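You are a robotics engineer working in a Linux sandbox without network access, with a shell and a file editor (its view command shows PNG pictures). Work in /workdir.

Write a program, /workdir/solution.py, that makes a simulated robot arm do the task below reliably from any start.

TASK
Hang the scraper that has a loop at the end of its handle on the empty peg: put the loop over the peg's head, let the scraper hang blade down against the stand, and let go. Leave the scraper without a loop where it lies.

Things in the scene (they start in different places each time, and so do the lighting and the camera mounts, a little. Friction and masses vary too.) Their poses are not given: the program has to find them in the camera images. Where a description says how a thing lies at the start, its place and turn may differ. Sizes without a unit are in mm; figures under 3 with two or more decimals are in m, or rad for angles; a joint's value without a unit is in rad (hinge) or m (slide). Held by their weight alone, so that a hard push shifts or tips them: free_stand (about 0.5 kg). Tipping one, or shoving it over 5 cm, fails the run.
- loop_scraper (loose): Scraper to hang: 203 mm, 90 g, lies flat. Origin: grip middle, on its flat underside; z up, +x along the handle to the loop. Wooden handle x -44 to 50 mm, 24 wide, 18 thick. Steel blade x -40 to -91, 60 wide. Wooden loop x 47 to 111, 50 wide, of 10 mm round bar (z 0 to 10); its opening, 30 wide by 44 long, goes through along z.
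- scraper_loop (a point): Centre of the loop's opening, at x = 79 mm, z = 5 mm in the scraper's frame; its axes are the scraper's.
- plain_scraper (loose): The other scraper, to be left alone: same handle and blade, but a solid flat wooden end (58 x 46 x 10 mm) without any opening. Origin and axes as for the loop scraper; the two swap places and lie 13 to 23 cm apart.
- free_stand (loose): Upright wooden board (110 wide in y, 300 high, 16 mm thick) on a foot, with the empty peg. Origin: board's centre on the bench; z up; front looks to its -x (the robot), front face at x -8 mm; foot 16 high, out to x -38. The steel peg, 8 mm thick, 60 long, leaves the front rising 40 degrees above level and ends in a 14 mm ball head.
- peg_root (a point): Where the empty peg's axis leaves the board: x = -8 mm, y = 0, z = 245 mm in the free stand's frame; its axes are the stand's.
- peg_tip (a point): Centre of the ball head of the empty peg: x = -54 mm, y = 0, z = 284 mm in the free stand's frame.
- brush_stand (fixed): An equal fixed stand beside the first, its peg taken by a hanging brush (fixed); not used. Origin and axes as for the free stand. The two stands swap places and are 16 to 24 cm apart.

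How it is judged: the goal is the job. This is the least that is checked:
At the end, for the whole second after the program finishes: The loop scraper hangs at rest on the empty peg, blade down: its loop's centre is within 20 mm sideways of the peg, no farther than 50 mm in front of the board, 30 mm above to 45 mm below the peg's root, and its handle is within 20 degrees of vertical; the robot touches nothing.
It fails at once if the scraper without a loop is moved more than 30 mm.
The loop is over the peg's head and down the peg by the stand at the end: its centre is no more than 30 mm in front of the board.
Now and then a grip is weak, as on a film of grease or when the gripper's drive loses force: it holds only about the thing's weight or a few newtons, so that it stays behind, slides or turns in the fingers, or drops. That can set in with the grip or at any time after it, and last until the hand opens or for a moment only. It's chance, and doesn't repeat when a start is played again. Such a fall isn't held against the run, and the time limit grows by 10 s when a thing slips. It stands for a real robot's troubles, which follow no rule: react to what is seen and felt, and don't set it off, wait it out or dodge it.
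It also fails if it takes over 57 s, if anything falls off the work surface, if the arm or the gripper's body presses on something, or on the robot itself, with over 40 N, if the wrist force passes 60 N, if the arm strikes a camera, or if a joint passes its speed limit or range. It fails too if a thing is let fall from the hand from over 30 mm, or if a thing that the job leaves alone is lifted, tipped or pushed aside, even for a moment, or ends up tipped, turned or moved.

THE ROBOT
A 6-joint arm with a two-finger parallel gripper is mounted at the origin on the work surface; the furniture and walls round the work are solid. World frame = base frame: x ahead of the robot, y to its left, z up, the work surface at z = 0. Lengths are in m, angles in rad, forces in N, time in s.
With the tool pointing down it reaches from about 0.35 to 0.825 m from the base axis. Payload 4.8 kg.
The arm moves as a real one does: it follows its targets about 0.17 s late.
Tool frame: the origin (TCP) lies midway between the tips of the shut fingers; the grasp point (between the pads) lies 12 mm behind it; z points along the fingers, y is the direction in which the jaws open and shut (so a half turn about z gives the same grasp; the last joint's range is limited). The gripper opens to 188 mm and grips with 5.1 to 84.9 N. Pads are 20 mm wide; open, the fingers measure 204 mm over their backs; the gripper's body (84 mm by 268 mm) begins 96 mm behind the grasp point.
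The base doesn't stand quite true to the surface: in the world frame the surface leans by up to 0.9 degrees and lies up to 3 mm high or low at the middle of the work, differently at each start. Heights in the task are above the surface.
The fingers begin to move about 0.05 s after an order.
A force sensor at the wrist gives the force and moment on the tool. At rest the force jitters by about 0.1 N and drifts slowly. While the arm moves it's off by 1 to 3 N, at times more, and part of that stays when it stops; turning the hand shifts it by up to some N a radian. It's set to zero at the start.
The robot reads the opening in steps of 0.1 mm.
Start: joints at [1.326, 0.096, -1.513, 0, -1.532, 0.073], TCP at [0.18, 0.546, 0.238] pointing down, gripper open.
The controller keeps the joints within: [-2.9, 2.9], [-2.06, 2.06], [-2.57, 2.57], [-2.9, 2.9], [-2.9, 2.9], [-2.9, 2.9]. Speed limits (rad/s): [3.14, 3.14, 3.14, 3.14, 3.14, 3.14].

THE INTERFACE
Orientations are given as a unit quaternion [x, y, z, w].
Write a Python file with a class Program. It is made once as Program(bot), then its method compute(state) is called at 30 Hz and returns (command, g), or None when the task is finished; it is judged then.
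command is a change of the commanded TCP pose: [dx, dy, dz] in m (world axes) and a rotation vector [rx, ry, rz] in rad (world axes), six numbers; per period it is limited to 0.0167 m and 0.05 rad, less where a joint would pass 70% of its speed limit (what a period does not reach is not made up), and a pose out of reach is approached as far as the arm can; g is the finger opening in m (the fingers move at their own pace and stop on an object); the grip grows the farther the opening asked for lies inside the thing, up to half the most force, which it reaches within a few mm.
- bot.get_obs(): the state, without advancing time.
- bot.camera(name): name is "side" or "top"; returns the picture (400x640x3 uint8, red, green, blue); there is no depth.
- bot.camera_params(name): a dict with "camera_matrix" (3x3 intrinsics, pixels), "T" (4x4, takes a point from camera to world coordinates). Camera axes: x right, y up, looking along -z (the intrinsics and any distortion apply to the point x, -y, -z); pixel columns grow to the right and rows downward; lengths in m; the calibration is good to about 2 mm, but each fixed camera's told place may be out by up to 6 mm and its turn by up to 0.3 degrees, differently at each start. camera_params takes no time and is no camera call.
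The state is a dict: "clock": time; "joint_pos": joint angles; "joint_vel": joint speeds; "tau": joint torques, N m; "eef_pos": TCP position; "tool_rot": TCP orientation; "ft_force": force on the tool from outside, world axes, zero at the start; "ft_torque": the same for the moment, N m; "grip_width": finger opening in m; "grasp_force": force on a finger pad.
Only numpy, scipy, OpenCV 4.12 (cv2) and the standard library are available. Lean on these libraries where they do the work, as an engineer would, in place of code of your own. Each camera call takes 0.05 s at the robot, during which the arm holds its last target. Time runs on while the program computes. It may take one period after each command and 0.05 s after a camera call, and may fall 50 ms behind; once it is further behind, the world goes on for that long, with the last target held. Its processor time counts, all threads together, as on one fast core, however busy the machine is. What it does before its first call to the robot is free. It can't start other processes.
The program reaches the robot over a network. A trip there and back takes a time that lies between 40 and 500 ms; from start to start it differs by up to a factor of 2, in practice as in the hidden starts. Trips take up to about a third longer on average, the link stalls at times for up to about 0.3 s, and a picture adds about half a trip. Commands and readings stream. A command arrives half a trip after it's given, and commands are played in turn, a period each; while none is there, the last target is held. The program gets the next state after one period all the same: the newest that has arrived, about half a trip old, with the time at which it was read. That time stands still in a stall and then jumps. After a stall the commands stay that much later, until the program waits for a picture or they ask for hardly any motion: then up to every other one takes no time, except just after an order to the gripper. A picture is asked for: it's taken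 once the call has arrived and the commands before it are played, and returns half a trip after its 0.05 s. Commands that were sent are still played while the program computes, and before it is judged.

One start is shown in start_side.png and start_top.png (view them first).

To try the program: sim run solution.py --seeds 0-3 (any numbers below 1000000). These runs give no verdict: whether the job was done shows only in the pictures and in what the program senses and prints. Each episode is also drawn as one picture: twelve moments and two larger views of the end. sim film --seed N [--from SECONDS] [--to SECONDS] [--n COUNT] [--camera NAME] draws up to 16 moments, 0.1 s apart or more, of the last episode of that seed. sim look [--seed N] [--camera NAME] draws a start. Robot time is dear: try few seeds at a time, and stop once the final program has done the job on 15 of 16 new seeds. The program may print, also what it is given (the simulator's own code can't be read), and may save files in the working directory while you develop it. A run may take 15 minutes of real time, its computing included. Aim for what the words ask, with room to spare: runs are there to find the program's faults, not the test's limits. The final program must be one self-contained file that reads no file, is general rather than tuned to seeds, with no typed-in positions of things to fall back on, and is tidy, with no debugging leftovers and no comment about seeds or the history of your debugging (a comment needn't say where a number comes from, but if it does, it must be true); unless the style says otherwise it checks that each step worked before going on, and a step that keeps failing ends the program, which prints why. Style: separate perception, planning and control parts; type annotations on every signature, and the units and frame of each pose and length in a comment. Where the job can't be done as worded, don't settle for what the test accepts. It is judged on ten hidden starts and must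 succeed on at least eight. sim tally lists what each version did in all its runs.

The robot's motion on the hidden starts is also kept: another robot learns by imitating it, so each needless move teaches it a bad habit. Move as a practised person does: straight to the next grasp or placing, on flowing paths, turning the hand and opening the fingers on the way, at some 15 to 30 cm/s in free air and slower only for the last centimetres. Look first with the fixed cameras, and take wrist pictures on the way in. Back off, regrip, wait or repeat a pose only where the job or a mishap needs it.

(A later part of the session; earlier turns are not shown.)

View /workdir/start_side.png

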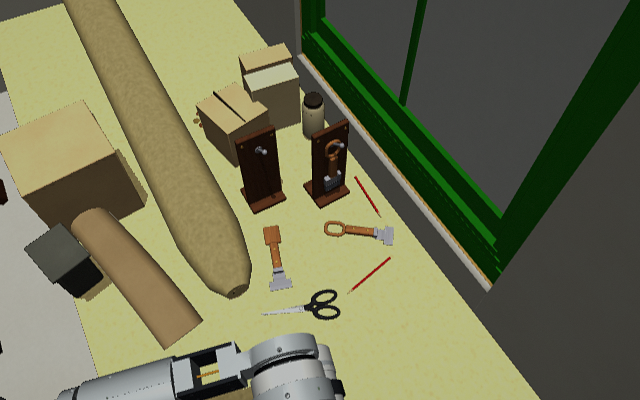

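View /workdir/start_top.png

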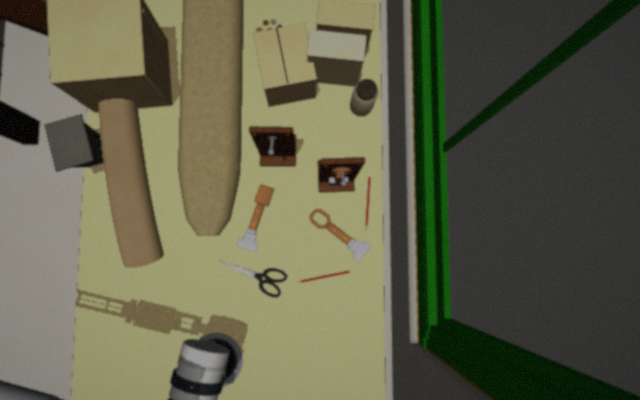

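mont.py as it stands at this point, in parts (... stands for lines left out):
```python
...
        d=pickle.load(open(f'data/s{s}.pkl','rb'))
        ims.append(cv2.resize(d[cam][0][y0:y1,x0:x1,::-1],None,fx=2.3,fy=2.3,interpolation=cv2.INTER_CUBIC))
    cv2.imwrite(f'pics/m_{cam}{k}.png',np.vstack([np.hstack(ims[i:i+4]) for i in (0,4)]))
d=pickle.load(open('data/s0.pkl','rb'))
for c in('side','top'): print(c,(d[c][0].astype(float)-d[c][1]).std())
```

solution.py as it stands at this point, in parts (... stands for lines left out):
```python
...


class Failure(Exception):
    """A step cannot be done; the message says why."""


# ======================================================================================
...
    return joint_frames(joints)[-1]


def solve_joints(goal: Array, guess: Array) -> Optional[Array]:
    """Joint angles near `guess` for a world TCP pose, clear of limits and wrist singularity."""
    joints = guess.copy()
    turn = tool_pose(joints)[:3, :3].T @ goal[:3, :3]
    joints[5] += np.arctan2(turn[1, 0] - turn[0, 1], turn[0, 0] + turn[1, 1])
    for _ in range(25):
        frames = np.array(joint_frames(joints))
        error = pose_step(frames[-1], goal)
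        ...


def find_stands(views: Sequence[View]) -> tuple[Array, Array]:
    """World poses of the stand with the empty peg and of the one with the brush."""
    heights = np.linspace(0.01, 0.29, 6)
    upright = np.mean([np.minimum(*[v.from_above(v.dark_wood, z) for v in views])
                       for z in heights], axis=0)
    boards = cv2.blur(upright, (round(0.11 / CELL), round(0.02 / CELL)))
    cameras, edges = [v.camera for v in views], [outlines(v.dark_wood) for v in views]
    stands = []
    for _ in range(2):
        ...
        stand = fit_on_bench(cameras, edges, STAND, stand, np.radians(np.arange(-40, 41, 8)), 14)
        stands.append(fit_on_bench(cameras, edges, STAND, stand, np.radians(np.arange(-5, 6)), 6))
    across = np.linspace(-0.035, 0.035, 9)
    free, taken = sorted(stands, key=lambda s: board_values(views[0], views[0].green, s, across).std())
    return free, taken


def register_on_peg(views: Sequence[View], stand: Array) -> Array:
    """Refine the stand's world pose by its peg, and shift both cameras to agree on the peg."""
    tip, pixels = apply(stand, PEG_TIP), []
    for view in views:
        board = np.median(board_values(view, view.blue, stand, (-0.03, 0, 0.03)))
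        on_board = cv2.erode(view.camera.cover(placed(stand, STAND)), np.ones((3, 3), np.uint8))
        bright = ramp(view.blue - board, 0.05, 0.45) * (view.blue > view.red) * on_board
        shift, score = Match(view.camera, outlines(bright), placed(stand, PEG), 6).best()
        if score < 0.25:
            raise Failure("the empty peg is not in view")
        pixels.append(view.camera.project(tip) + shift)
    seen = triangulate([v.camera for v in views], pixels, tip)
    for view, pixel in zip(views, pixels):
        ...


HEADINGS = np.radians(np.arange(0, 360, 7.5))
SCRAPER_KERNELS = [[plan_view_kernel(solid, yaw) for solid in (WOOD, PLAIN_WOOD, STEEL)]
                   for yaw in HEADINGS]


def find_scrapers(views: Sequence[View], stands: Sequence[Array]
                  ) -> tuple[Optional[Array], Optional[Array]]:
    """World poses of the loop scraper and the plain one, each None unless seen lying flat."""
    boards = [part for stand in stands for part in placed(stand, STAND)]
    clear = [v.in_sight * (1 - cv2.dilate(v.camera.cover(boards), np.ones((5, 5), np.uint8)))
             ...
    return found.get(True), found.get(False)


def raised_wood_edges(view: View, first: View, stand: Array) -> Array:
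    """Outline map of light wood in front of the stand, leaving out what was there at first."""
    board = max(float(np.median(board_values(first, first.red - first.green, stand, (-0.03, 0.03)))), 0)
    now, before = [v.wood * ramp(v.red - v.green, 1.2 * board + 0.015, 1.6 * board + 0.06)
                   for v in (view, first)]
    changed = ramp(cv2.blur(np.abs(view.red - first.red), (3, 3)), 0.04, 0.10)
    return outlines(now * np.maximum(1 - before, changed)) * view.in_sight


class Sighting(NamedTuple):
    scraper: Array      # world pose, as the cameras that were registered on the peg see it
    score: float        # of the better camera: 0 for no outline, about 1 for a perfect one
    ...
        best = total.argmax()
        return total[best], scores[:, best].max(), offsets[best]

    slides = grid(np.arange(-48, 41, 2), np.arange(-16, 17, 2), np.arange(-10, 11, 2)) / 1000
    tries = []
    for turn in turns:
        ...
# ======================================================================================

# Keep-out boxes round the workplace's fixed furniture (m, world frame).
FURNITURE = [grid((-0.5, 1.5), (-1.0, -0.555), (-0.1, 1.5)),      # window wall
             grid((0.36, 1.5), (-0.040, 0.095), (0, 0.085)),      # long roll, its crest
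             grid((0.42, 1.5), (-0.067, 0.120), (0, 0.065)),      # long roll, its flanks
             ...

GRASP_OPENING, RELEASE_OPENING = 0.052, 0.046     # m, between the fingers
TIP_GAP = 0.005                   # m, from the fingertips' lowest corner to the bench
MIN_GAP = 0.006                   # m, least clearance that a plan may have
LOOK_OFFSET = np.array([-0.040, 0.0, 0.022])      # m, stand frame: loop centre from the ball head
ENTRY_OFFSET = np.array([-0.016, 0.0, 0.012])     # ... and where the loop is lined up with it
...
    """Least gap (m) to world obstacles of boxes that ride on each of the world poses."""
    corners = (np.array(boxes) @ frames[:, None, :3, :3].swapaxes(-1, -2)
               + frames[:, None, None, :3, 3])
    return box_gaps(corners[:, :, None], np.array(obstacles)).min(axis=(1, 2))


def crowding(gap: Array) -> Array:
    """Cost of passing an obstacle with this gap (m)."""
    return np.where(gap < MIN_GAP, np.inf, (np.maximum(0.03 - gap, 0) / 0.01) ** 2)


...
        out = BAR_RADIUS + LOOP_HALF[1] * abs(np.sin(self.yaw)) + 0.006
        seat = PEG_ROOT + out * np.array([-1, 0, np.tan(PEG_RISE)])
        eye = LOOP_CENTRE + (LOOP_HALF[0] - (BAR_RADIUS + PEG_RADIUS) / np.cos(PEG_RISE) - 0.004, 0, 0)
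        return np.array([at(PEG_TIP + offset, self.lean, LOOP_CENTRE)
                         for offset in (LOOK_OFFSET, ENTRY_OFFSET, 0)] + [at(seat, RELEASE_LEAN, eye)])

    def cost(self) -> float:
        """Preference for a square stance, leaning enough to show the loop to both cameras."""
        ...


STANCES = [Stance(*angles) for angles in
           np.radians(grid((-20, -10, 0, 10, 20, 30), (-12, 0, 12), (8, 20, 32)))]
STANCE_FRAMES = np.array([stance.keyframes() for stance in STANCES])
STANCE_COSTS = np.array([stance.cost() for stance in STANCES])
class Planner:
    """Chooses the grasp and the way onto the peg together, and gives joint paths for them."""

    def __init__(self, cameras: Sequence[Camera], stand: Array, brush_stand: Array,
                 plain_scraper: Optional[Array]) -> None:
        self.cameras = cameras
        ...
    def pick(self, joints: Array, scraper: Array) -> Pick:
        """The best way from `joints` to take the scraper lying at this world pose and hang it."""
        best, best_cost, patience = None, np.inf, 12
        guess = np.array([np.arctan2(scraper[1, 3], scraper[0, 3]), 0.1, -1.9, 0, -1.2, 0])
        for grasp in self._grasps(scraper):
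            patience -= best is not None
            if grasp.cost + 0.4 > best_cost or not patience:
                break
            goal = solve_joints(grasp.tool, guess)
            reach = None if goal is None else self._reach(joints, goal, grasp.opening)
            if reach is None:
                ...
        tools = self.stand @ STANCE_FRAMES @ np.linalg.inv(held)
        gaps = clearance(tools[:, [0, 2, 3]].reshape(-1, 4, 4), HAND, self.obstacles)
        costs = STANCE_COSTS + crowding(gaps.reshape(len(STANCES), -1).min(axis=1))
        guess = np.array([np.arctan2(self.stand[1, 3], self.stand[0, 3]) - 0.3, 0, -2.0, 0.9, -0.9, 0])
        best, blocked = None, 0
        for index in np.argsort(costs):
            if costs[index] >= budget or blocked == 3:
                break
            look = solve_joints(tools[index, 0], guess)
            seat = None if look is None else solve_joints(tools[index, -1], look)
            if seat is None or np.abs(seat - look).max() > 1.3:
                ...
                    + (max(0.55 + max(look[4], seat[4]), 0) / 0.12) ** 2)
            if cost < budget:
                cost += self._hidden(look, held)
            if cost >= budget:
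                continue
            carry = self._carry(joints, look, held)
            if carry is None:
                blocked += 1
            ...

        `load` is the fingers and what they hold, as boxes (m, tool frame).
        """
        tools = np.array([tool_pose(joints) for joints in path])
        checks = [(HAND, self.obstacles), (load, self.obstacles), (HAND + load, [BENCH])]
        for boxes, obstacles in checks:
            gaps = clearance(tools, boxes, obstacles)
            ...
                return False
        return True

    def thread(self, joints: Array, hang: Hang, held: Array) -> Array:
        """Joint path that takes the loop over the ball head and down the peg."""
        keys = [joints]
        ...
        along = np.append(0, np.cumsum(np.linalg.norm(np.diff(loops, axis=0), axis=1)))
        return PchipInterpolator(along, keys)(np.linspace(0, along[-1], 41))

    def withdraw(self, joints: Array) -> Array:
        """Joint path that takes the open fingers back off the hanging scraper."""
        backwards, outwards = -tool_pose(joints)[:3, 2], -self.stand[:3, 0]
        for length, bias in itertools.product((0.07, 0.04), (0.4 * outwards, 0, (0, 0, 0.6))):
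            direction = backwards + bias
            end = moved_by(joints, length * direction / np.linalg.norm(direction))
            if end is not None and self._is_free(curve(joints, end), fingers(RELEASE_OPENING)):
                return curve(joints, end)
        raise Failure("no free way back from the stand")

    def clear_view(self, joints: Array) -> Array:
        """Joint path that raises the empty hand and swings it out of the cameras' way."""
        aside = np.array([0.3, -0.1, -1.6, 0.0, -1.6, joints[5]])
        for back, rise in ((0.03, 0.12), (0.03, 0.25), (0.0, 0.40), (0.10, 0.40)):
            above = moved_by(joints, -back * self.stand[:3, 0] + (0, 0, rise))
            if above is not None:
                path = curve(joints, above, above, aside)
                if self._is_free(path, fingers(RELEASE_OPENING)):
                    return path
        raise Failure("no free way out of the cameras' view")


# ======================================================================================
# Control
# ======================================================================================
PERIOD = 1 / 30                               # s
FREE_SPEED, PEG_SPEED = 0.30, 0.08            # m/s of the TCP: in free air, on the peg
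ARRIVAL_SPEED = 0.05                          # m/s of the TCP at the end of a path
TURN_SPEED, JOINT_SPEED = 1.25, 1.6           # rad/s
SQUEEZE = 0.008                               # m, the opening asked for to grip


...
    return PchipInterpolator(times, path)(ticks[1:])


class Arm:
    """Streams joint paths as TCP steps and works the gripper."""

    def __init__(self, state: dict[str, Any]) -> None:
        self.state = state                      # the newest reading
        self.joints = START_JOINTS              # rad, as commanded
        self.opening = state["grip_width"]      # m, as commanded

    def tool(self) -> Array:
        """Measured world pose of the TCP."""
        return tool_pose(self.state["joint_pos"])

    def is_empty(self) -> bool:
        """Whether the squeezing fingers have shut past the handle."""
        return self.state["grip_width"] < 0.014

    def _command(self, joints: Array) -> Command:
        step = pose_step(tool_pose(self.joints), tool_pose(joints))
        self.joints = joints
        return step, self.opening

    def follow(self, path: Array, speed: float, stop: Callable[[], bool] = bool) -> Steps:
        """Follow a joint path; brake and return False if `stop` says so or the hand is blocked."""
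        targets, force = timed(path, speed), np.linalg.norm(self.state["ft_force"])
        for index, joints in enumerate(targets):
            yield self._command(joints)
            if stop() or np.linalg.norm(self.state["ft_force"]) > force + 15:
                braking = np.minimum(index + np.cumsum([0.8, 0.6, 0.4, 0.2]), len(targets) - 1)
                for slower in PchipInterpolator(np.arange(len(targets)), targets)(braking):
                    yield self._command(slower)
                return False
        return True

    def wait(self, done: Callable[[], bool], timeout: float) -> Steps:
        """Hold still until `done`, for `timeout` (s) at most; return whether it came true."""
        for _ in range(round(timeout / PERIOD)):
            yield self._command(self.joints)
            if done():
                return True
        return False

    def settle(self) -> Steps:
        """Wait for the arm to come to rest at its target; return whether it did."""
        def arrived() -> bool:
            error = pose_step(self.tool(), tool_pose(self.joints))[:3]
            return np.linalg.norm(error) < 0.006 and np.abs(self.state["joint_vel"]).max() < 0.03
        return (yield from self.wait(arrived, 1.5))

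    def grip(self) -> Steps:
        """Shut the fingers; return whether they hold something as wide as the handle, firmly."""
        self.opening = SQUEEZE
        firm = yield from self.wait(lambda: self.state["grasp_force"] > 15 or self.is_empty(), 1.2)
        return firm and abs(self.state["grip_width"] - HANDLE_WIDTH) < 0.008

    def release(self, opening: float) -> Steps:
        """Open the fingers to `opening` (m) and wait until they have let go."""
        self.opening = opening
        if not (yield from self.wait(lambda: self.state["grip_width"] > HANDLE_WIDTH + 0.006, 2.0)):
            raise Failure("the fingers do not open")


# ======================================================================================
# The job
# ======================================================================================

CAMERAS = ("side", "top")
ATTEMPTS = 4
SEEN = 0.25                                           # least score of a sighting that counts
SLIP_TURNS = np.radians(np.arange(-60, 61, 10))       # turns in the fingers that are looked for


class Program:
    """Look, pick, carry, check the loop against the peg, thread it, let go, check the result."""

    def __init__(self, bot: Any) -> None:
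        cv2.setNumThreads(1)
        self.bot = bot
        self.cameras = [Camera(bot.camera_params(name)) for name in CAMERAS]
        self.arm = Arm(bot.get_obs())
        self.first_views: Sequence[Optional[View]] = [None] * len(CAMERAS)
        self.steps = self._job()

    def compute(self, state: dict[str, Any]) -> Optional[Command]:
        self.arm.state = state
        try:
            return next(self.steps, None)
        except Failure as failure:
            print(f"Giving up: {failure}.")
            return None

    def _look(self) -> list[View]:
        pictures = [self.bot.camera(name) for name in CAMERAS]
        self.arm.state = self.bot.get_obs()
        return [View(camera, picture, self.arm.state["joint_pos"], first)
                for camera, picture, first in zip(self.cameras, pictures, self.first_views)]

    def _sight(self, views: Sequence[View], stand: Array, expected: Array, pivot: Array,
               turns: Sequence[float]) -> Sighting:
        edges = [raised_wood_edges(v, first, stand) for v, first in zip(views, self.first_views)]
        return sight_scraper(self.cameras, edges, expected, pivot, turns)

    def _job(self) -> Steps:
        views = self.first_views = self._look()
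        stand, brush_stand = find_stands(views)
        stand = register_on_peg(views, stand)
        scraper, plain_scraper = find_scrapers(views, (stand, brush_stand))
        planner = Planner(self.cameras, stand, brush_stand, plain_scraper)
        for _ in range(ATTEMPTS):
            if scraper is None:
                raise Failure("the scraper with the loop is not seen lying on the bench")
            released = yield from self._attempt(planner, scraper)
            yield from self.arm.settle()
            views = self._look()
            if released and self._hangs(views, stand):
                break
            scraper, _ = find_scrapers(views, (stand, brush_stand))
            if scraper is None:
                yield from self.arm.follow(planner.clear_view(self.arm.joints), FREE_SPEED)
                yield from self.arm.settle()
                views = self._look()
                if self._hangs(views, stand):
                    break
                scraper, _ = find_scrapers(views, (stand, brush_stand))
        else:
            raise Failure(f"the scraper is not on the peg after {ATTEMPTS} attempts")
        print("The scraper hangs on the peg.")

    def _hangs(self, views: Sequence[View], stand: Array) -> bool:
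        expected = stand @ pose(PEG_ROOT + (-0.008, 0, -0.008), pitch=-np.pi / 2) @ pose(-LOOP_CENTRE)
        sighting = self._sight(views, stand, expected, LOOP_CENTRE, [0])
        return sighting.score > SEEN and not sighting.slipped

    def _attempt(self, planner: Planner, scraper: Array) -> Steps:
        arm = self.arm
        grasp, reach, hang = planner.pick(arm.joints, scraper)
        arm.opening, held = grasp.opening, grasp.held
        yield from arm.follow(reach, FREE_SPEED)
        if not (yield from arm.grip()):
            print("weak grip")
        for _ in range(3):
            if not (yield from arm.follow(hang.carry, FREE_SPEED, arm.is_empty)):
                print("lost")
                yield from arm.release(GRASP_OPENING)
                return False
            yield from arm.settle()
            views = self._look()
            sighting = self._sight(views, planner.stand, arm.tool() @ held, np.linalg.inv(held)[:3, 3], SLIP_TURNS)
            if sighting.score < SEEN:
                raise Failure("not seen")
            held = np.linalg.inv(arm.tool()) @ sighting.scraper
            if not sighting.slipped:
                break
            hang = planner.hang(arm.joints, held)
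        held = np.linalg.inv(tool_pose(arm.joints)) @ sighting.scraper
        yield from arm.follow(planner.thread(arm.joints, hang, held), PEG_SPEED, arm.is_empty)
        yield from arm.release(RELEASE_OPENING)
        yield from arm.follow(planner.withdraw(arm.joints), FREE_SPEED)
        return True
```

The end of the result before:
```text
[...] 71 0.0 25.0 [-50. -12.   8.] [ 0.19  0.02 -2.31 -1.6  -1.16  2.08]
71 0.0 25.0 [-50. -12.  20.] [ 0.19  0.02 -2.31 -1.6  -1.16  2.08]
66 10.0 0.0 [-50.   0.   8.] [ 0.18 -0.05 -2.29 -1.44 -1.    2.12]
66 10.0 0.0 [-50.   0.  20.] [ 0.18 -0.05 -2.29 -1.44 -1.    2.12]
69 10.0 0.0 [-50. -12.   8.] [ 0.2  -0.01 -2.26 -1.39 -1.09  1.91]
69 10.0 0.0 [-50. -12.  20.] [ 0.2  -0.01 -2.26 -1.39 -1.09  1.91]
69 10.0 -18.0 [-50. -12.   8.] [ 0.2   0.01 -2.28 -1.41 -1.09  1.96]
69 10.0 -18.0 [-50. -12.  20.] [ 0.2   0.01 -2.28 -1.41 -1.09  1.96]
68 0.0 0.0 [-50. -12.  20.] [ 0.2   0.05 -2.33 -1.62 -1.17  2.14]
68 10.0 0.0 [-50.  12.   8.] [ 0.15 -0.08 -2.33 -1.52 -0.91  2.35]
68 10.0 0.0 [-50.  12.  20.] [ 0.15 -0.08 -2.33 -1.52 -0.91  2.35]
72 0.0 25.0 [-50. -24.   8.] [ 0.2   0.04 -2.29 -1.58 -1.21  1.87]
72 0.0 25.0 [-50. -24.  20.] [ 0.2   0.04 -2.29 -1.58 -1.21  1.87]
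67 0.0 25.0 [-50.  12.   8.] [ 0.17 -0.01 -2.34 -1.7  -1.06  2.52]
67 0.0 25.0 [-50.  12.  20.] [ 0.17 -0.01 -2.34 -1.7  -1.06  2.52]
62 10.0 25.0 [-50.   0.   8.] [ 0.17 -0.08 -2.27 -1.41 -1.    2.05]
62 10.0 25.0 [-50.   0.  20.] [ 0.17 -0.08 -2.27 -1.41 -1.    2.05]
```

```bash
cd /workdir; cat > ed3.py <<'E'
exec(open('edh.py').read())
# --- kinematics
between("def solve_joints(","    for _ in range(25)",'''def rough_joints(goal: Array) -> Array:
    """Joint angles for a world TCP pose, elbow up, if the links had no sideways offsets."""
    shoulder, upper, fore, _, hand, _ = LINK_OFFSETS[:, 2]
    x, y, z = goal[:3, 3] - hand * goal[:3, 2] - (0, 0, shoulder)
    bend = np.arccos(np.clip((x * x + y * y + z * z - upper ** 2 - fore ** 2) / (2 * upper * fore), -1, 1))
    lean = np.arctan2(np.hypot(x, y), z) - np.arctan2(fore * np.sin(bend), upper + fore * np.cos(bend))
    aim = goal[:3, 2] @ pose(yaw=np.arctan2(y, x), pitch=lean + bend)[:3, :3]
    return np.array([np.arctan2(y, x), lean, -bend, np.arctan2(aim[1], aim[0]), -np.arccos(aim[2]), 0])


def solve_joints(goal: Array, near: Optional[Array] = None) -> Optional[Array]:
    """Joint angles for a world TCP pose; None if near a limit or the wrist's singularity."""
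    joints = rough_joints(goal) if near is None else near.copy()
    turn = tool_pose(joints)[:3, :3].T @ goal[:3, :3]
    joints[5] += np.arctan2(turn[1, 0] - turn[0, 1], turn[0, 0] + turn[1, 1])
''')
rep("for _ in range(25)","for _ in range(12)")
rep('''        guess = np.array([np.arctan2(scraper[1, 3], scraper[0, 3]), 0.1, -1.9, 0, -1.2, 0])
''','')
rep("solve_joints(grasp.tool, guess)","solve_joints(grasp.tool)")
rep('''        guess = np.array([np.arctan2(self.stand[1, 3], self.stand[0, 3]) - 0.3, 0, -2.0, 0.9, -0.9, 0])
''','')
rep("solve_joints(tools[index, 0], guess)","solve_joints(tools[index, 0])")
rep('''0.042))]
''','''0.042))]
WRIST_BOUNDS = grid((-0.042, 0.042), (-0.080, 0.090), (-0.042, 0.042))    # m, fourth joint's frame
''')
# --- perception
between("def find_scrapers(","def raised_wood_edges",'''def find_scrapers(views: Sequence[View], known: Solid) -> tuple[Optional[Array], Optional[Array]]:
    """World poses of the loop scraper and the plain one, each None unless seen lying flat.

    Whatever the world solid `known` or the arm covers in a picture is left out.
    """
    clear = [v.in_sight * (1 - cv2.dilate(v.camera.cover(known), np.ones((5, 5), np.uint8)))
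             for v in views]
    weight = sum(v.from_above(c, 0.008) for v, c in zip(views, clear)) + 1e-3
    wood = sum(v.from_above(v.wood * c, 0.008) for v, c in zip(views, clear)) / weight
    steel = sum(v.from_above(v.steel * c, 0.008) for v, c in zip(views, clear)) / weight
    scores = np.array([0.75 * cv2.filter2D(wood, -1, wooden, borderType=cv2.BORDER_CONSTANT)
                       + 0.25 * cv2.filter2D(steel, -1, blade, borderType=cv2.BORDER_CONSTANT)
                       for wooden, blade in SCRAPER_KERNELS])
    axis = grid(np.linspace(-0.03, 0.11, 15), (-0.01, 0.01), [0.008])           # m, scraper frame
    opening = LOOP_CENTRE + grid((-0.010, 0, 0.010), (-0.005, 0, 0.005), [0])
    found: dict[bool, Array] = {}
    for _ in range(2):
        heading, row, column = np.unravel_index(scores.argmax(), scores.shape)
        if scores[heading, row, column] < 0.45:
            break
        frame = pose(BENCH_CELLS[row, column], HEADINGS[heading])
        local = apply(np.linalg.inv(frame), BENCH_CELLS)
        scores[:, (np.abs(local[..., 0]) < 0.11) & (np.abs(local[..., 1]) < 0.03)] = 0
        useful = [(v, c) for v, c in zip(views, clear)
                  if sample(c, v.camera.project(apply(frame, axis))).mean() > 0.65]
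        if not useful:
            continue
        has_loop = bool(np.mean([sample(v.wood * c, v.camera.project(apply(frame, opening)))
                                 for v, c in useful]) < 0.5)
        frame = fit_on_bench([v.camera for v, _ in useful],
                             [outlines(v.wood) * c for v, c in useful],
                             WOOD if has_loop else PLAIN_WOOD, frame,
                             np.radians(range(-7, 8)), 5)
        found.setdefault(has_loop, frame)
    return found.get(True), found.get(False)


''')
between("SCRAPER_KERNELS =","\n\ndef find_scrapers",'''SCRAPER_KERNELS = [((plan_view_kernel(WOOD, yaw) + plan_view_kernel(PLAIN_WOOD, yaw)) / 2,
                    plan_view_kernel(STEEL, yaw)) for yaw in HEADINGS]
''')
between("def raised_wood_edges","class Sighting",'''def raised_wood_edges(view: View, first: View, stand: Array) -> Array:
    """Outline map of wood lighter than the stand's board, less what the first view showed."""
    board = max(np.median(board_values(first, first.red - first.green, stand, (-0.03, 0.03))), 0)
    now, before = [v.wood * ramp(cv2.GaussianBlur(v.red - v.green, (3, 3), 0.6),
                                 1.2 * board + 0.015, 1.6 * board + 0.06) for v in (view, first)]
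    changed = ramp(np.abs(cv2.blur(view.red - first.red, (3, 3))), 0.03, 0.08)
    return outlines(now * np.maximum(1 - ramp(before, 0, 0.5), changed)) * view.in_sight


''')
between("    slides = grid(","# =====",'''    slides = grid(range(-50, 41, 2), range(-16, 17, 2), range(-15, 16, 3)) / 1000   # m, scraper frame
    tries = []
    for turn in sorted(turns, key=abs):
        frame = expected @ pose(pivot, pitch=turn) @ pose(-pivot)
        total, _, offset = search(frame, WOOD, slides, 28)
        tries.append((total - 0.06 * bool(turn) - 0.05 * abs(turn), turn, offset, frame))
        if not turn and total > 0.8 and np.abs(offset).max() < 0.010:
            break
    _, turn, offset, frame = max(tries, key=lambda entry: entry[0])
    frame = frame @ pose(offset)
    _, score, fine = search(frame, LOOP, grid(*[np.linspace(-0.004, 0.004, 17)] * 3), 5)
    return Sighting(frame @ pose(fine), score, bool(turn or abs(offset[0]) > 0.015))


class Scene:
    """Takes the pictures and keeps what they have shown; the poses are in the world frame."""

    NAMES = ("top", "side")
    LEAST_SCORE = 0.3       # of a sighting that counts

    def __init__(self, bot: Any) -> None:
        self.bot = bot
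        self.cameras = [Camera(bot.camera_params(name)) for name in self.NAMES]
        self.first: Sequence[Optional[View]] = [None] * len(self.NAMES)
        self.look()
        self.first = self.views
        stand, self.brush_stand = find_stands(self.views)
        self.stand = register_on_peg(self.views, stand)
        if self.stand is None:
            raise Failure("the empty peg is not in view")
        self.scraper, plain = find_scrapers(self.views, self._stands())
        self.plain_scraper = [] if plain is None else placed(plain, PLAIN_WOOD + STEEL)

    def _stands(self) -> Solid:
        return placed(self.stand, STAND) + placed(self.brush_stand, STAND)

    def obstacles(self) -> Solid:
        """Boxes round the things that must not be touched (m, world frame)."""
        return (self._stands() + self.plain_scraper + placed(self.stand, [PEG_BOUNDS])
                + placed(self.brush_stand, [PEG_BOUNDS, BRUSH_BOUNDS]))

    def look(self) -> None:
        """Take a picture with each camera; the arm must be at rest."""
        pictures = [self.bot.camera(name) for name in self.NAMES]
        joints = self.bot.get_obs()["joint_pos"]
        self.views = [View(camera, picture, joints, first)
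                      for camera, picture, first in zip(self.cameras, pictures, self.first)]

    def find_again(self) -> None:
        """After a mishap: find the scraper on the bench, and the peg, which may have moved."""
        stand = register_on_peg(self.views, self.stand)
        if stand is not None:
            self.stand = stand
        self.scraper, _ = find_scrapers(self.views, self._stands() + self.plain_scraper)

    def _sight(self, expected: Array, pivot: Array, turns: Sequence[float]) -> Optional[Sighting]:
        edges = [raised_wood_edges(v, first, self.stand) for v, first in zip(self.views, self.first)]
        sighting = sight_scraper(self.cameras, edges, expected, pivot, turns)
        return sighting if sighting.score > self.LEAST_SCORE else None

    def scraper_in_hand(self, tool: Array, held: Array) -> Optional[Sighting]:
        """Find the scraper near the pose `held` in the frame of the world pose `tool`."""
        return self._sight(tool @ held, np.linalg.inv(held)[:3, 3], np.radians(range(-60, 61, 10)))

    def scraper_hangs(self) -> bool:
        """Whether the scraper is seen blade down with its loop round the peg's root."""
        centre = PEG_ROOT + (-0.010, 0, -0.010)     # m, stand frame: the loop's place at rest
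        expected = self.stand @ pose(centre, pitch=-np.pi / 2) @ pose(-LOOP_CENTRE)
        sighting = self._sight(expected, LOOP_CENTRE, [0])
        return sighting is not None and not sighting.slipped


''')
rep('''def register_on_peg(views: Sequence[View], stand: Array) -> Array:
    """Refine the stand's world pose by its peg, and shift both cameras to agree on the peg."""
''','''def register_on_peg(views: Sequence[View], stand: Array) -> Optional[Array]:
    """Refine the stand's world pose by its peg, and shift both cameras to agree on the peg.

    The loop is later measured with the same cameras, so what is left of their errors cancels.
    Returns None if a camera does not see the peg.
    """
''')
rep('''        if score < 0.25:
            raise Failure("the empty peg is not in view")
''','''        if score < 0.25 or sample(view.in_sight, view.camera.project(apply(stand, PEG_BOUNDS))).min() < 1:
            return None
''')
rep('''    free, taken = sorted(stands, key=lambda s: board_values(views[0], views[0].green, s, across).std())
''','''    free, taken = sorted(stands, key=lambda s: board_values(views[-1], views[-1].green, s, across).std())
''')
rep('''    """World poses of the stand with the empty peg and of the one with the brush."""
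''','''    """World poses of the stand with the empty peg and of the one with the brush.

    A board is where both views show dark wood at every height. The last view, which must
    face the boards, tells them apart: the bare one is the more even.
    """
''')
# --- planning
rep('''    return box_gaps(corners[:, :, None], np.array(obstacles)).min(axis=(1, 2))
''','''    others = np.array(obstacles)
    gaps = np.maximum(corners.min(axis=2)[:, :, None] - others.max(axis=1),
                      others.min(axis=1) - corners.max(axis=2)[:, :, None]).max(axis=-1)
    frame, box, other = near = np.nonzero(gaps < AMPLE_GAP)
    gaps[near] = np.maximum(gaps[near], box_gaps(corners[frame, box], others[other]))
    return gaps.min(axis=(1, 2))
''')
rep("np.maximum(0.03 - gap, 0)","np.maximum(AMPLE_GAP - gap, 0)")
rep("MIN_GAP = 0.006                   # m, least clearance that a plan may have","MIN_GAP, AMPLE_GAP = 0.008, 0.03  # m, clearance that a plan must have, and that it should have")
rep('''FURNITURE = [grid((-0.5''','''FURNITURE = [grid((-0.12, 0.12), (-0.12, 0.12), (0, 0.35)),       # the arm's own base
             grid((-0.5''')
rep('''        return np.array([at(PEG_TIP + offset, self.lean, LOOP_CENTRE)
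                         for offset in (LOOK_OFFSET, ENTRY_OFFSET, 0)] + [at(seat, RELEASE_LEAN, eye)])
''','''        way_in = apply(pose(PEG_TIP, self.yaw), np.array([LOOK_OFFSET, ENTRY_OFFSET, np.zeros(3)]))
        return np.array([at(point, self.lean, LOOP_CENTRE) for point in way_in]
                        + [at(seat, RELEASE_LEAN, eye)])
''')
rep("grid((-20, -10, 0, 10, 20, 30),","grid(range(-40, 41, 10),")
rep('''            if cost >= budget:
                continue
''','''            if cost >= budget or not self._is_free(curve(look, seat)[::8], []):
                continue
''')
between("        tools = np.array([tool_pose(joints) for joints in path])\n        checks","    def thread",'''        frames = np.array([joint_frames(joints) for joints in path])
        if clearance(frames[:, 3], [WRIST_BOUNDS], self.obstacles + [BENCH]).min() < 0.02:
            return False
        for boxes, obstacles in itertools.product(filter(None, (HAND, load)), (self.obstacles, [BENCH])):
            gaps = clearance(frames[:, -1], boxes, obstacles)
            if gaps.min() < min(0.02, 0.8 * min(gaps[0], gaps[-1]), gaps[0] - 0.002):
                return False
        return True

''')
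between("    def withdraw(","# =====",'''    def withdraw(self, joints: Array) -> Array:
        """Joint path that takes the open fingers back off the scraper."""
        backwards, outwards = -tool_pose(joints)[:3, 2], -self.stand[:3, 0]
        for length, bias in itertools.product((0.07, 0.04), (0.4 * outwards, 0, (0, 0, 0.6))):
            direction = backwards + bias
            end = moved_by(joints, length * direction / np.linalg.norm(direction))
            if end is not None and self._is_free(curve(joints, end), fingers(RELEASE_OPENING)):
                return curve(joints, end)
        raise Failure("no free way back from the scraper")

    def clear_view(self, joints: Array) -> Array:
        """Joint path that raises the empty hand and swings it out of the cameras' way."""
        aside = np.array([0.35, -0.3, -1.8, 0.0, -1.64, joints[5]])
        for back, rise in ((0.03, 0.12), (0.08, 0.18), (0.03, 0.25), (0.12, 0.30), (0.0, 0.40)):
            above = moved_by(joints, -back * self.stand[:3, 0] + (0, 0, rise))
            if above is not None:
                path = curve(joints, above, above, aside)
                if self._is_free(path, fingers(RELEASE_OPENING)):
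                    return path
        raise Failure("no free way out of the cameras' view")


''')
between("    def __init__(self, cameras: Sequence[Camera], stand","    def pick(",'''    def __init__(self, cameras: Sequence[Camera], stand: Array, things: Solid) -> None:
        self.cameras = cameras
        self.stand = stand                      # world pose of the stand with the empty peg
        self.obstacles = FURNITURE + things     # boxes (m, world frame)

''')
# --- control and job
rep("TURN_SPEED, JOINT_SPEED = 1.25, 1.6 ","TURN_SPEED, JOINT_SPEED = 1.40, 1.8 ")
s=s[:s.index("class Arm:")]+'''class Arm:
    """Streams joint paths as TCP steps and works the gripper."""

    def __init__(self, state: dict[str, Any]) -> None:
        self.state = state                      # the newest reading
        self.joints = START_JOINTS              # rad, as commanded
        self.opening = state["grip_width"]      # m, as commanded

    def tool(self) -> Array:
        """Commanded world pose of the TCP."""
        return tool_pose(self.joints)

    def is_empty(self) -> bool:
        """Whether the squeezing fingers have shut past the handle."""
        return self.state["grip_width"] < 0.014

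    def is_firm(self) -> bool:
        """Whether the pads press hard on something."""
        return self.state["grasp_force"] > FIRM_GRIP

    def _command(self, joints: Array) -> Command:
        step = pose_step(self.tool(), tool_pose(joints))
        self.joints = joints
        return step, self.opening

    def follow(self, path: Array, speed: float, stop: Optional[Callable[[], bool]] = None) -> Steps:
        """Follow a joint path; brake and return False if `stop` says so or the hand is blocked."""
        targets, force = timed(path, speed), np.linalg.norm(self.state["ft_force"])
        for index, joints in enumerate(targets):
            yield self._command(joints)
            if (stop and stop()) or np.linalg.norm(self.state["ft_force"]) > force + BLOCKING_FORCE:
                braking = np.minimum(index + np.cumsum([0.8, 0.6, 0.4, 0.2]), len(targets) - 1)
                for slower in PchipInterpolator(np.arange(len(targets)), targets)(braking):
                    yield self._command(slower)
                return False
        return True

    def wait(self, timeout: float, done: Optional[Callable[[], bool]] = None) -> Steps:
        """Hold still for `timeout` (s), or until `done`; return whether that came true."""
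        for _ in range(round(timeout / PERIOD)):
            yield self._command(self.joints)
            if done and done():
                return True
        return False

    def settle(self) -> Steps:
        """Wait until the arm has all but come to rest at its target."""
        def arrived() -> bool:
            error = np.linalg.norm(self.state["eef_pos"] - self.tool()[:3, 3])
            return error < 0.005 and np.abs(self.state["joint_vel"]).max() < 0.08
        if not (yield from self.wait(2.5, arrived)):
            raise Failure("the arm does not reach its target")

    def grip(self) -> Steps:
        """Shut the fingers; return whether they hold something as wide as the handle, firmly."""
        yield from self.wait(ARM_LAG)
        self.opening = SQUEEZE
        return (yield from self.wait(1.2, lambda: self.is_firm()
                                     and abs(self.state["grip_width"] - HANDLE_WIDTH) < 0.004))

    def release(self) -> Steps:
        """Open the fingers and wait until they have let go."""
        yield from self.wait(ARM_LAG)
        self.opening = max(RELEASE_OPENING, self.state["grip_width"] + 0.015)
        least = max(HANDLE_WIDTH, self.state["grip_width"]) + 0.004
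        if not (yield from self.wait(2.0, lambda: self.state["grip_width"] > least)):
            raise Failure("the fingers do not open")


# ======================================================================================
# The job
# ======================================================================================

ATTEMPTS = 4        # at the whole job
LOOKS = 4           # at a scraper that keeps shifting in the fingers


class Program:
    """Look, pick, carry, measure the loop against the peg, thread it, let go, check the result."""

    def __init__(self, bot: Any) -> None:
        cv2.setNumThreads(1)
        self.arm = Arm(bot.get_obs())
        self.steps = self._job(bot)

    def compute(self, state: dict[str, Any]) -> Optional[Command]:
        """The next command, or None when the job is done or given up."""
        self.arm.state = state
        try:
            return next(self.steps, None)
        except Failure as failure:
            print(f"Giving up: {failure}.")
            return None

    def _job(self, bot: Any) -> Steps:
        scene = Scene(bot)
        for _ in range(ATTEMPTS):
            if scene.scraper is None:
                raise Failure("the scraper with the loop is not seen lying on the bench")
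            planner = Planner(scene.cameras, scene.stand, scene.obstacles())
            pick = planner.pick(self.arm.joints, scene.scraper)
            try:
                yield from self._take(pick)
                yield from self._put_on_peg(scene, planner, pick)
            except Mishap as mishap:
                print(f"Mishap: {mishap}.")
            dropped = self.arm.is_empty()
            yield from self.arm.release()
            if not dropped or planner.is_at_stand(self.arm.joints):
                yield from self._move(planner.withdraw(self.arm.joints))
            if (yield from self._check(scene, planner)):
                print("The scraper hangs on the peg.")
                return
        raise Failure(f"the scraper is not on the peg after {ATTEMPTS} attempts")

    def _move(self, path: Array) -> Steps:
        """Move the empty hand along a joint path."""
        if not (yield from self.arm.follow(path, FREE_SPEED)):
            raise Failure("the empty hand is blocked")

    def _take(self, pick: Pick) -> Steps:
        """Reach for the handle and grip it, a second time if the first grip is poor."""
        self.arm.opening = pick.grasp.opening
        if not (yield from self.arm.follow(pick.reach, FREE_SPEED)):
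            raise Mishap("the hand was blocked on its way to the handle")
        if (yield from self.arm.grip()):
            return
        missed = self.arm.is_empty()
        yield from self.arm.release()
        if missed or not (yield from self.arm.grip()):
            raise Mishap("the fingers got no firm hold of the handle")

    def _put_on_peg(self, scene: Scene, planner: Planner, pick: Pick) -> Steps:
        """Carry the scraper to the peg and thread it; lay it back if it sits badly in the hand."""
        arm, hang, way_back = self.arm, pick.hang, []
        held = pick.grasp.held                  # pose of the scraper in the tool frame
        for _ in range(LOOKS):
            yield from self._carry(hang.carry)
            way_back.insert(0, hang.carry[::-1])
            yield from arm.settle()
            scene.look()
            sighting = scene.scraper_in_hand(arm.tool(), held)
            if sighting is None:
                break
            held = np.linalg.inv(arm.tool()) @ sighting.scraper
            if not sighting.slipped and (yield from self._thread(planner, hang, held)):
                return
            print("The scraper has shifted in the fingers, or the grip has weakened.")
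            hang = planner.hang(arm.joints, held)
            if hang is None:
                break
        for path in way_back:
            yield from self._carry(path)
        raise Mishap("the scraper could not be hung as it sat in the hand, and was laid back")

    def _carry(self, path: Array) -> Steps:
        """Move the held scraper along a joint path."""
        if not (yield from self.arm.follow(path, FREE_SPEED, self.arm.is_empty)):
            if self.arm.is_empty():
                raise Mishap("the scraper slipped out of the fingers")
            raise Failure("the hand is blocked while it carries the scraper")

    def _thread(self, planner: Planner, hang: Hang, held: Array) -> Steps:
        """Take the loop down the peg; return False if the grip gives while it is still short of it."""
        arm, head = self.arm, apply(planner.stand, PEG_TIP)         # m, world frame
        was_firm, width = arm.is_firm(), arm.state["grip_width"]

        def stop() -> bool:
            gave = was_firm > arm.is_firm() or abs(arm.state["grip_width"] - width) > 0.001
            short = (head - apply(arm.tool() @ held, LOOP_CENTRE)) @ planner.stand[:3, 0] > 0.016
            return arm.is_empty() or (gave and short)

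        if (yield from arm.follow(planner.thread(arm.joints, hang, held), PEG_SPEED, stop)):
            return True
        if arm.is_empty():
            raise Mishap("the scraper slipped out of the fingers at the peg")
        if np.linalg.norm(arm.state["ft_force"]) > BLOCKING_FORCE / 2:
            raise Failure("the scraper is jammed on the peg")
        return False

    def _check(self, scene: Scene, planner: Planner) -> Steps:
        """Return whether the scraper hangs; if not, find it, moving the arm aside if need be."""
        for move_aside in (False, True):
            if move_aside:
                yield from self._move(planner.clear_view(self.arm.joints))
            yield from self.arm.settle()
            scene.look()
            if scene.scraper_hangs():
                return True
            scene.find_again()
            if scene.scraper is not None:
                break
        return False
'''
rep('''SQUEEZE = 0.008 ''','''ARM_LAG = 0.13                                # s by which the arm follows later than the fingers
FIRM_GRIP, BLOCKING_FORCE = 20.0, 20.0        # N on a pad; N more on the wrist than before a move
SQUEEZE = 0.008 ''')
rep('''    """A step cannot be done; the message says why."""
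''','''    """The job cannot go on; the message says why."""


class Mishap(Exception):
    """An attempt went wrong in a way that another attempt may make good."""
''')
rep('''    def withdraw(''','''    def is_at_stand(self, joints: Array) -> bool:
        """Whether the fingertips are where they could touch a scraper that hangs on the peg."""
        x, y, _ = apply(np.linalg.inv(self.stand), tool_pose(joints)[:3, 3])    # m, stand frame
        return x > PEG_TIP[0] - 0.02 and abs(y) < 0.06

    def withdraw(''')
open('solution.py','w').write(s)
E
python3 ed3.py
cat > mc.py <<'E'
import os;os.environ['OMP_NUM_THREADS']=os.environ['OPENBLAS_NUM_THREADS']='1'
import sys,pickle,time,cv2,numpy as np
from solution import *
from multiprocessing import Pool
np.set_printoptions(precision=3,suppress=True,linewidth=200)
d=pickle.load(open('data/s0.pkl','rb'));C=[Camera(d[c+'_p']) for c in('top','side')]
def layout(s):
    r=np.random.default_rng(s);U=r.uniform
    while 1:
        a=np.array([U(.57,.67),U(-.23,-.14),0]);b=np.array([U(.52,.645),U(-.385,-.30),0])
        if not .16<np.linalg.norm(a-b)<.24: continue
        if U()<.5:a,b=b,a
        f=pose(a,U(-.22,.22));b=pose(b,U(-.44,.44))
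        l=pose((U(.35,.52),U(-.39,-.12),0),U(-np.pi,np.pi));p=pose((U(.36,.45),r.choice([U(-.135,-.11),U(-.37,-.3)]),0),U(-.4,.4))
        if not .13<np.linalg.norm(l[:2,3]-p[:2,3])<.27: continue
        ob=placed(f,STAND+[PEG_BOUNDS])+placed(b,STAND+[PEG_BOUNDS,BRUSH_BOUNDS])+placed(p,PLAIN_WOOD+STEEL)
        if clearance(l[None],SCRAPER_BOUNDS,ob+FURNITURE)[0]>.015: return f,b,l,p,ob
def one(s):
    f,b,l,p,ob=layout(s);P=Planner(C,f,ob);t=time.process_time()
    ds=' '.join('%s %d'%(T[:2,3],np.degrees(np.arctan2(T[1,0],T[0,0]))) for T in(f,b,l,p))
    try:
        k=P.pick(START_JOINTS,l);t=time.process_time()-t
        r=np.random.default_rng(s);mx=0
        for i in range(4):
            th=P.thread(k.hang.carry[-1],k.hang,k.grasp.held@pose(r.uniform(-.011,.011,3)));w=P.withdraw(th[-1])
        for x,v in((k.reach,.3),(k.hang.carry,.3),(th,.08),(w,.3)):
            T=[tool_pose(q) for q in timed(x,v)];mx=max(mx,max(np.linalg.norm(pose_step(a,b)[3:]) for a,b in zip(T,T[1:])))
        cv=0
        for q in (w[-1],k.hang.carry[10],k.hang.carry[25],k.hang.carry[-1]):
            try:P.clear_view(q)
            except Failure: cv+=1
        g=min(clearance(np.array([tool_pose(q) for q in x]),HAND,P.obstacles).min() for x in(k.reach,k.hang.carry,th))
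        i=np.abs(f@STANCE_FRAMES-k.hang.keyframes).sum((1,2,3)).argmin()
        return t,k.grasp.cost+k.hang.cost,g,mx,k.grasp.opening,np.degrees(STANCES[i].yaw),cv
    except Failure as e: print(s,e,ds,flush=True)
if __name__=='__main__':
    R=np.array([r for r in Pool(4).map(one,range(300),2) if r])
    print(len(R),'t cost gap maxrot open yaw clearviewfails');print(np.percentile(R,[0,3,10,50,75,90,97,100],axis=0))
E
time python3 mc.py
```

```text
19 no free way back from the scraper [ 0.657 -0.155] -1 [ 0.594 -0.322] -9 [ 0.435 -0.25 ] -6 [ 0.361 -0.11 ] 9
31 the arm cannot follow the peg [ 0.656 -0.17 ] 5 [ 0.544 -0.322] -3 [ 0.465 -0.129] 172 [ 0.442 -0.319] -10
53 no free way back from the scraper [ 0.651 -0.196] 9 [ 0.53  -0.383] 15 [ 0.436 -0.15 ] 176 [ 0.392 -0.306] 0
49 no free way back from the scraper [ 0.585 -0.15 ] -9 [ 0.556 -0.324] 21 [ 0.363 -0.15 ] 119 [ 0.415 -0.34 ] 4
64 the arm cannot follow the peg [ 0.638 -0.15 ] 10 [ 0.55  -0.315] 22 [ 0.367 -0.356] 61 [ 0.435 -0.117] 8
65 no free way back from the scraper [ 0.652 -0.215] 0 [ 0.528 -0.36 ] 11 [ 0.409 -0.138] 3 [ 0.376 -0.308] 0
79 the arm cannot follow the peg [ 0.6   -0.145] -11 [ 0.545 -0.338] -6 [ 0.393 -0.27 ] -46 [ 0.386 -0.116] 11
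98 no free way back from the scraper [ 0.628 -0.189] 0 [ 0.527 -0.373] -24 [ 0.517 -0.183] -64 [ 0.361 -0.325] -5
104 no free way back from the scraper [ 0.645 -0.202] -10 [ 0.542 -0.366] 24 [ 0.434 -0.213] 151 [ 0.434 -0.363] -3
109 no free way back from the scraper [ 0.654 -0.183] 6 [ 0.592 -0.358] 2 [ 0.49  -0.187] -174 [ 0.403 -0.307] 18
146 no free way back from the scraper [ 0.592 -0.378] 1 [ 0.572 -0.203] 12 [ 0.421 -0.293] 4 [ 0.372 -0.126] -8
141 no free way back from the scraper [ 0.614 -0.155] 7 [ 0.556 -0.33 ] 2 [ 0.418 -0.171] 130 [ 0.403 -0.34 ] 3
153 no free way back from the scraper [ 0.534 -0.312] 11 [ 0.664 -0.181] -5 [ 0.449 -0.141] -177 [ 0.448 -0.364] -5
172 no grasp leads to the peg without a collision [ 0.589 -0.148] -3 [ 0.542 -0.368] 19 [ 0.505 -0.232] -19 [ 0.391 -0.303] -11
181 no free way back from the scraper [ 0.649 -0.177] 1 [ 0.576 -0.334] 13 [ 0.428 -0.292] -58 [ 0.412 -0.111] 16
223 no free way back from the scraper [ 0.61  -0.383] 10 [ 0.654 -0.166] 3 [ 0.426 -0.306] -106 [ 0.446 -0.126] -9
197 no free way back from the scraper [ 0.66  -0.198] 0 [ 0.523 -0.339] -18 [ 0.436 -0.196] -7 [ 0.367 -0.317] -14
235 no free way back from the scraper [ 0.617 -0.362] 4 [ 0.599 -0.154] 9 [ 0.39  -0.141] 17 [ 0.442 -0.313] -13
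251 no free way back from the scraper [ 0.625 -0.15 ] -6 [ 0.547 -0.353] -15 [ 0.374 -0.268] -40 [ 0.427 -0.112] -16
261 no free way back from the scraper [ 0.579 -0.377] 2 [ 0.633 -0.218] 1 [ 0.432 -0.154] -164 [ 0.438 -0.361] -13
257 no free way back from the scraper [ 0.619 -0.218] -8 [ 0.538 -0.374] 24 [ 0.414 -0.171] -8 [ 0.367 -0.314] -3
299 no free way back from the scraper [ 0.647 -0.19 ] -1 [ 0.6   -0.379] 9 [ 0.39  -0.348] -24 [ 0.416 -0.122] 21
278 t cost gap maxrot open yaw clearviewfails
[[  0.021   0.121   0.004   0.045   0.052 -40.      0.   ]
 [  0.028   0.408   0.011   0.046   0.052 -30.      0.   ]
 [  0.045   0.594   0.018   0.046   0.052 -10.      0.   ]
 [  0.171   1.419   0.024   0.047   0.052   0.      0.   ]
 [  0.316   3.322   0.029   0.047   0.052  10.      0.   ]
 [  0.496   6.214   0.03    0.048   0.072  10.      0.   ]
 [  0.833   9.028   0.031   0.048   0.126  20.      1.   ]
 [  1.835  13.997   0.034   0.049   0.174  30.      1.   ]]

real	0m27.504s
user	1m44.188s
sys	0m0.268s
```

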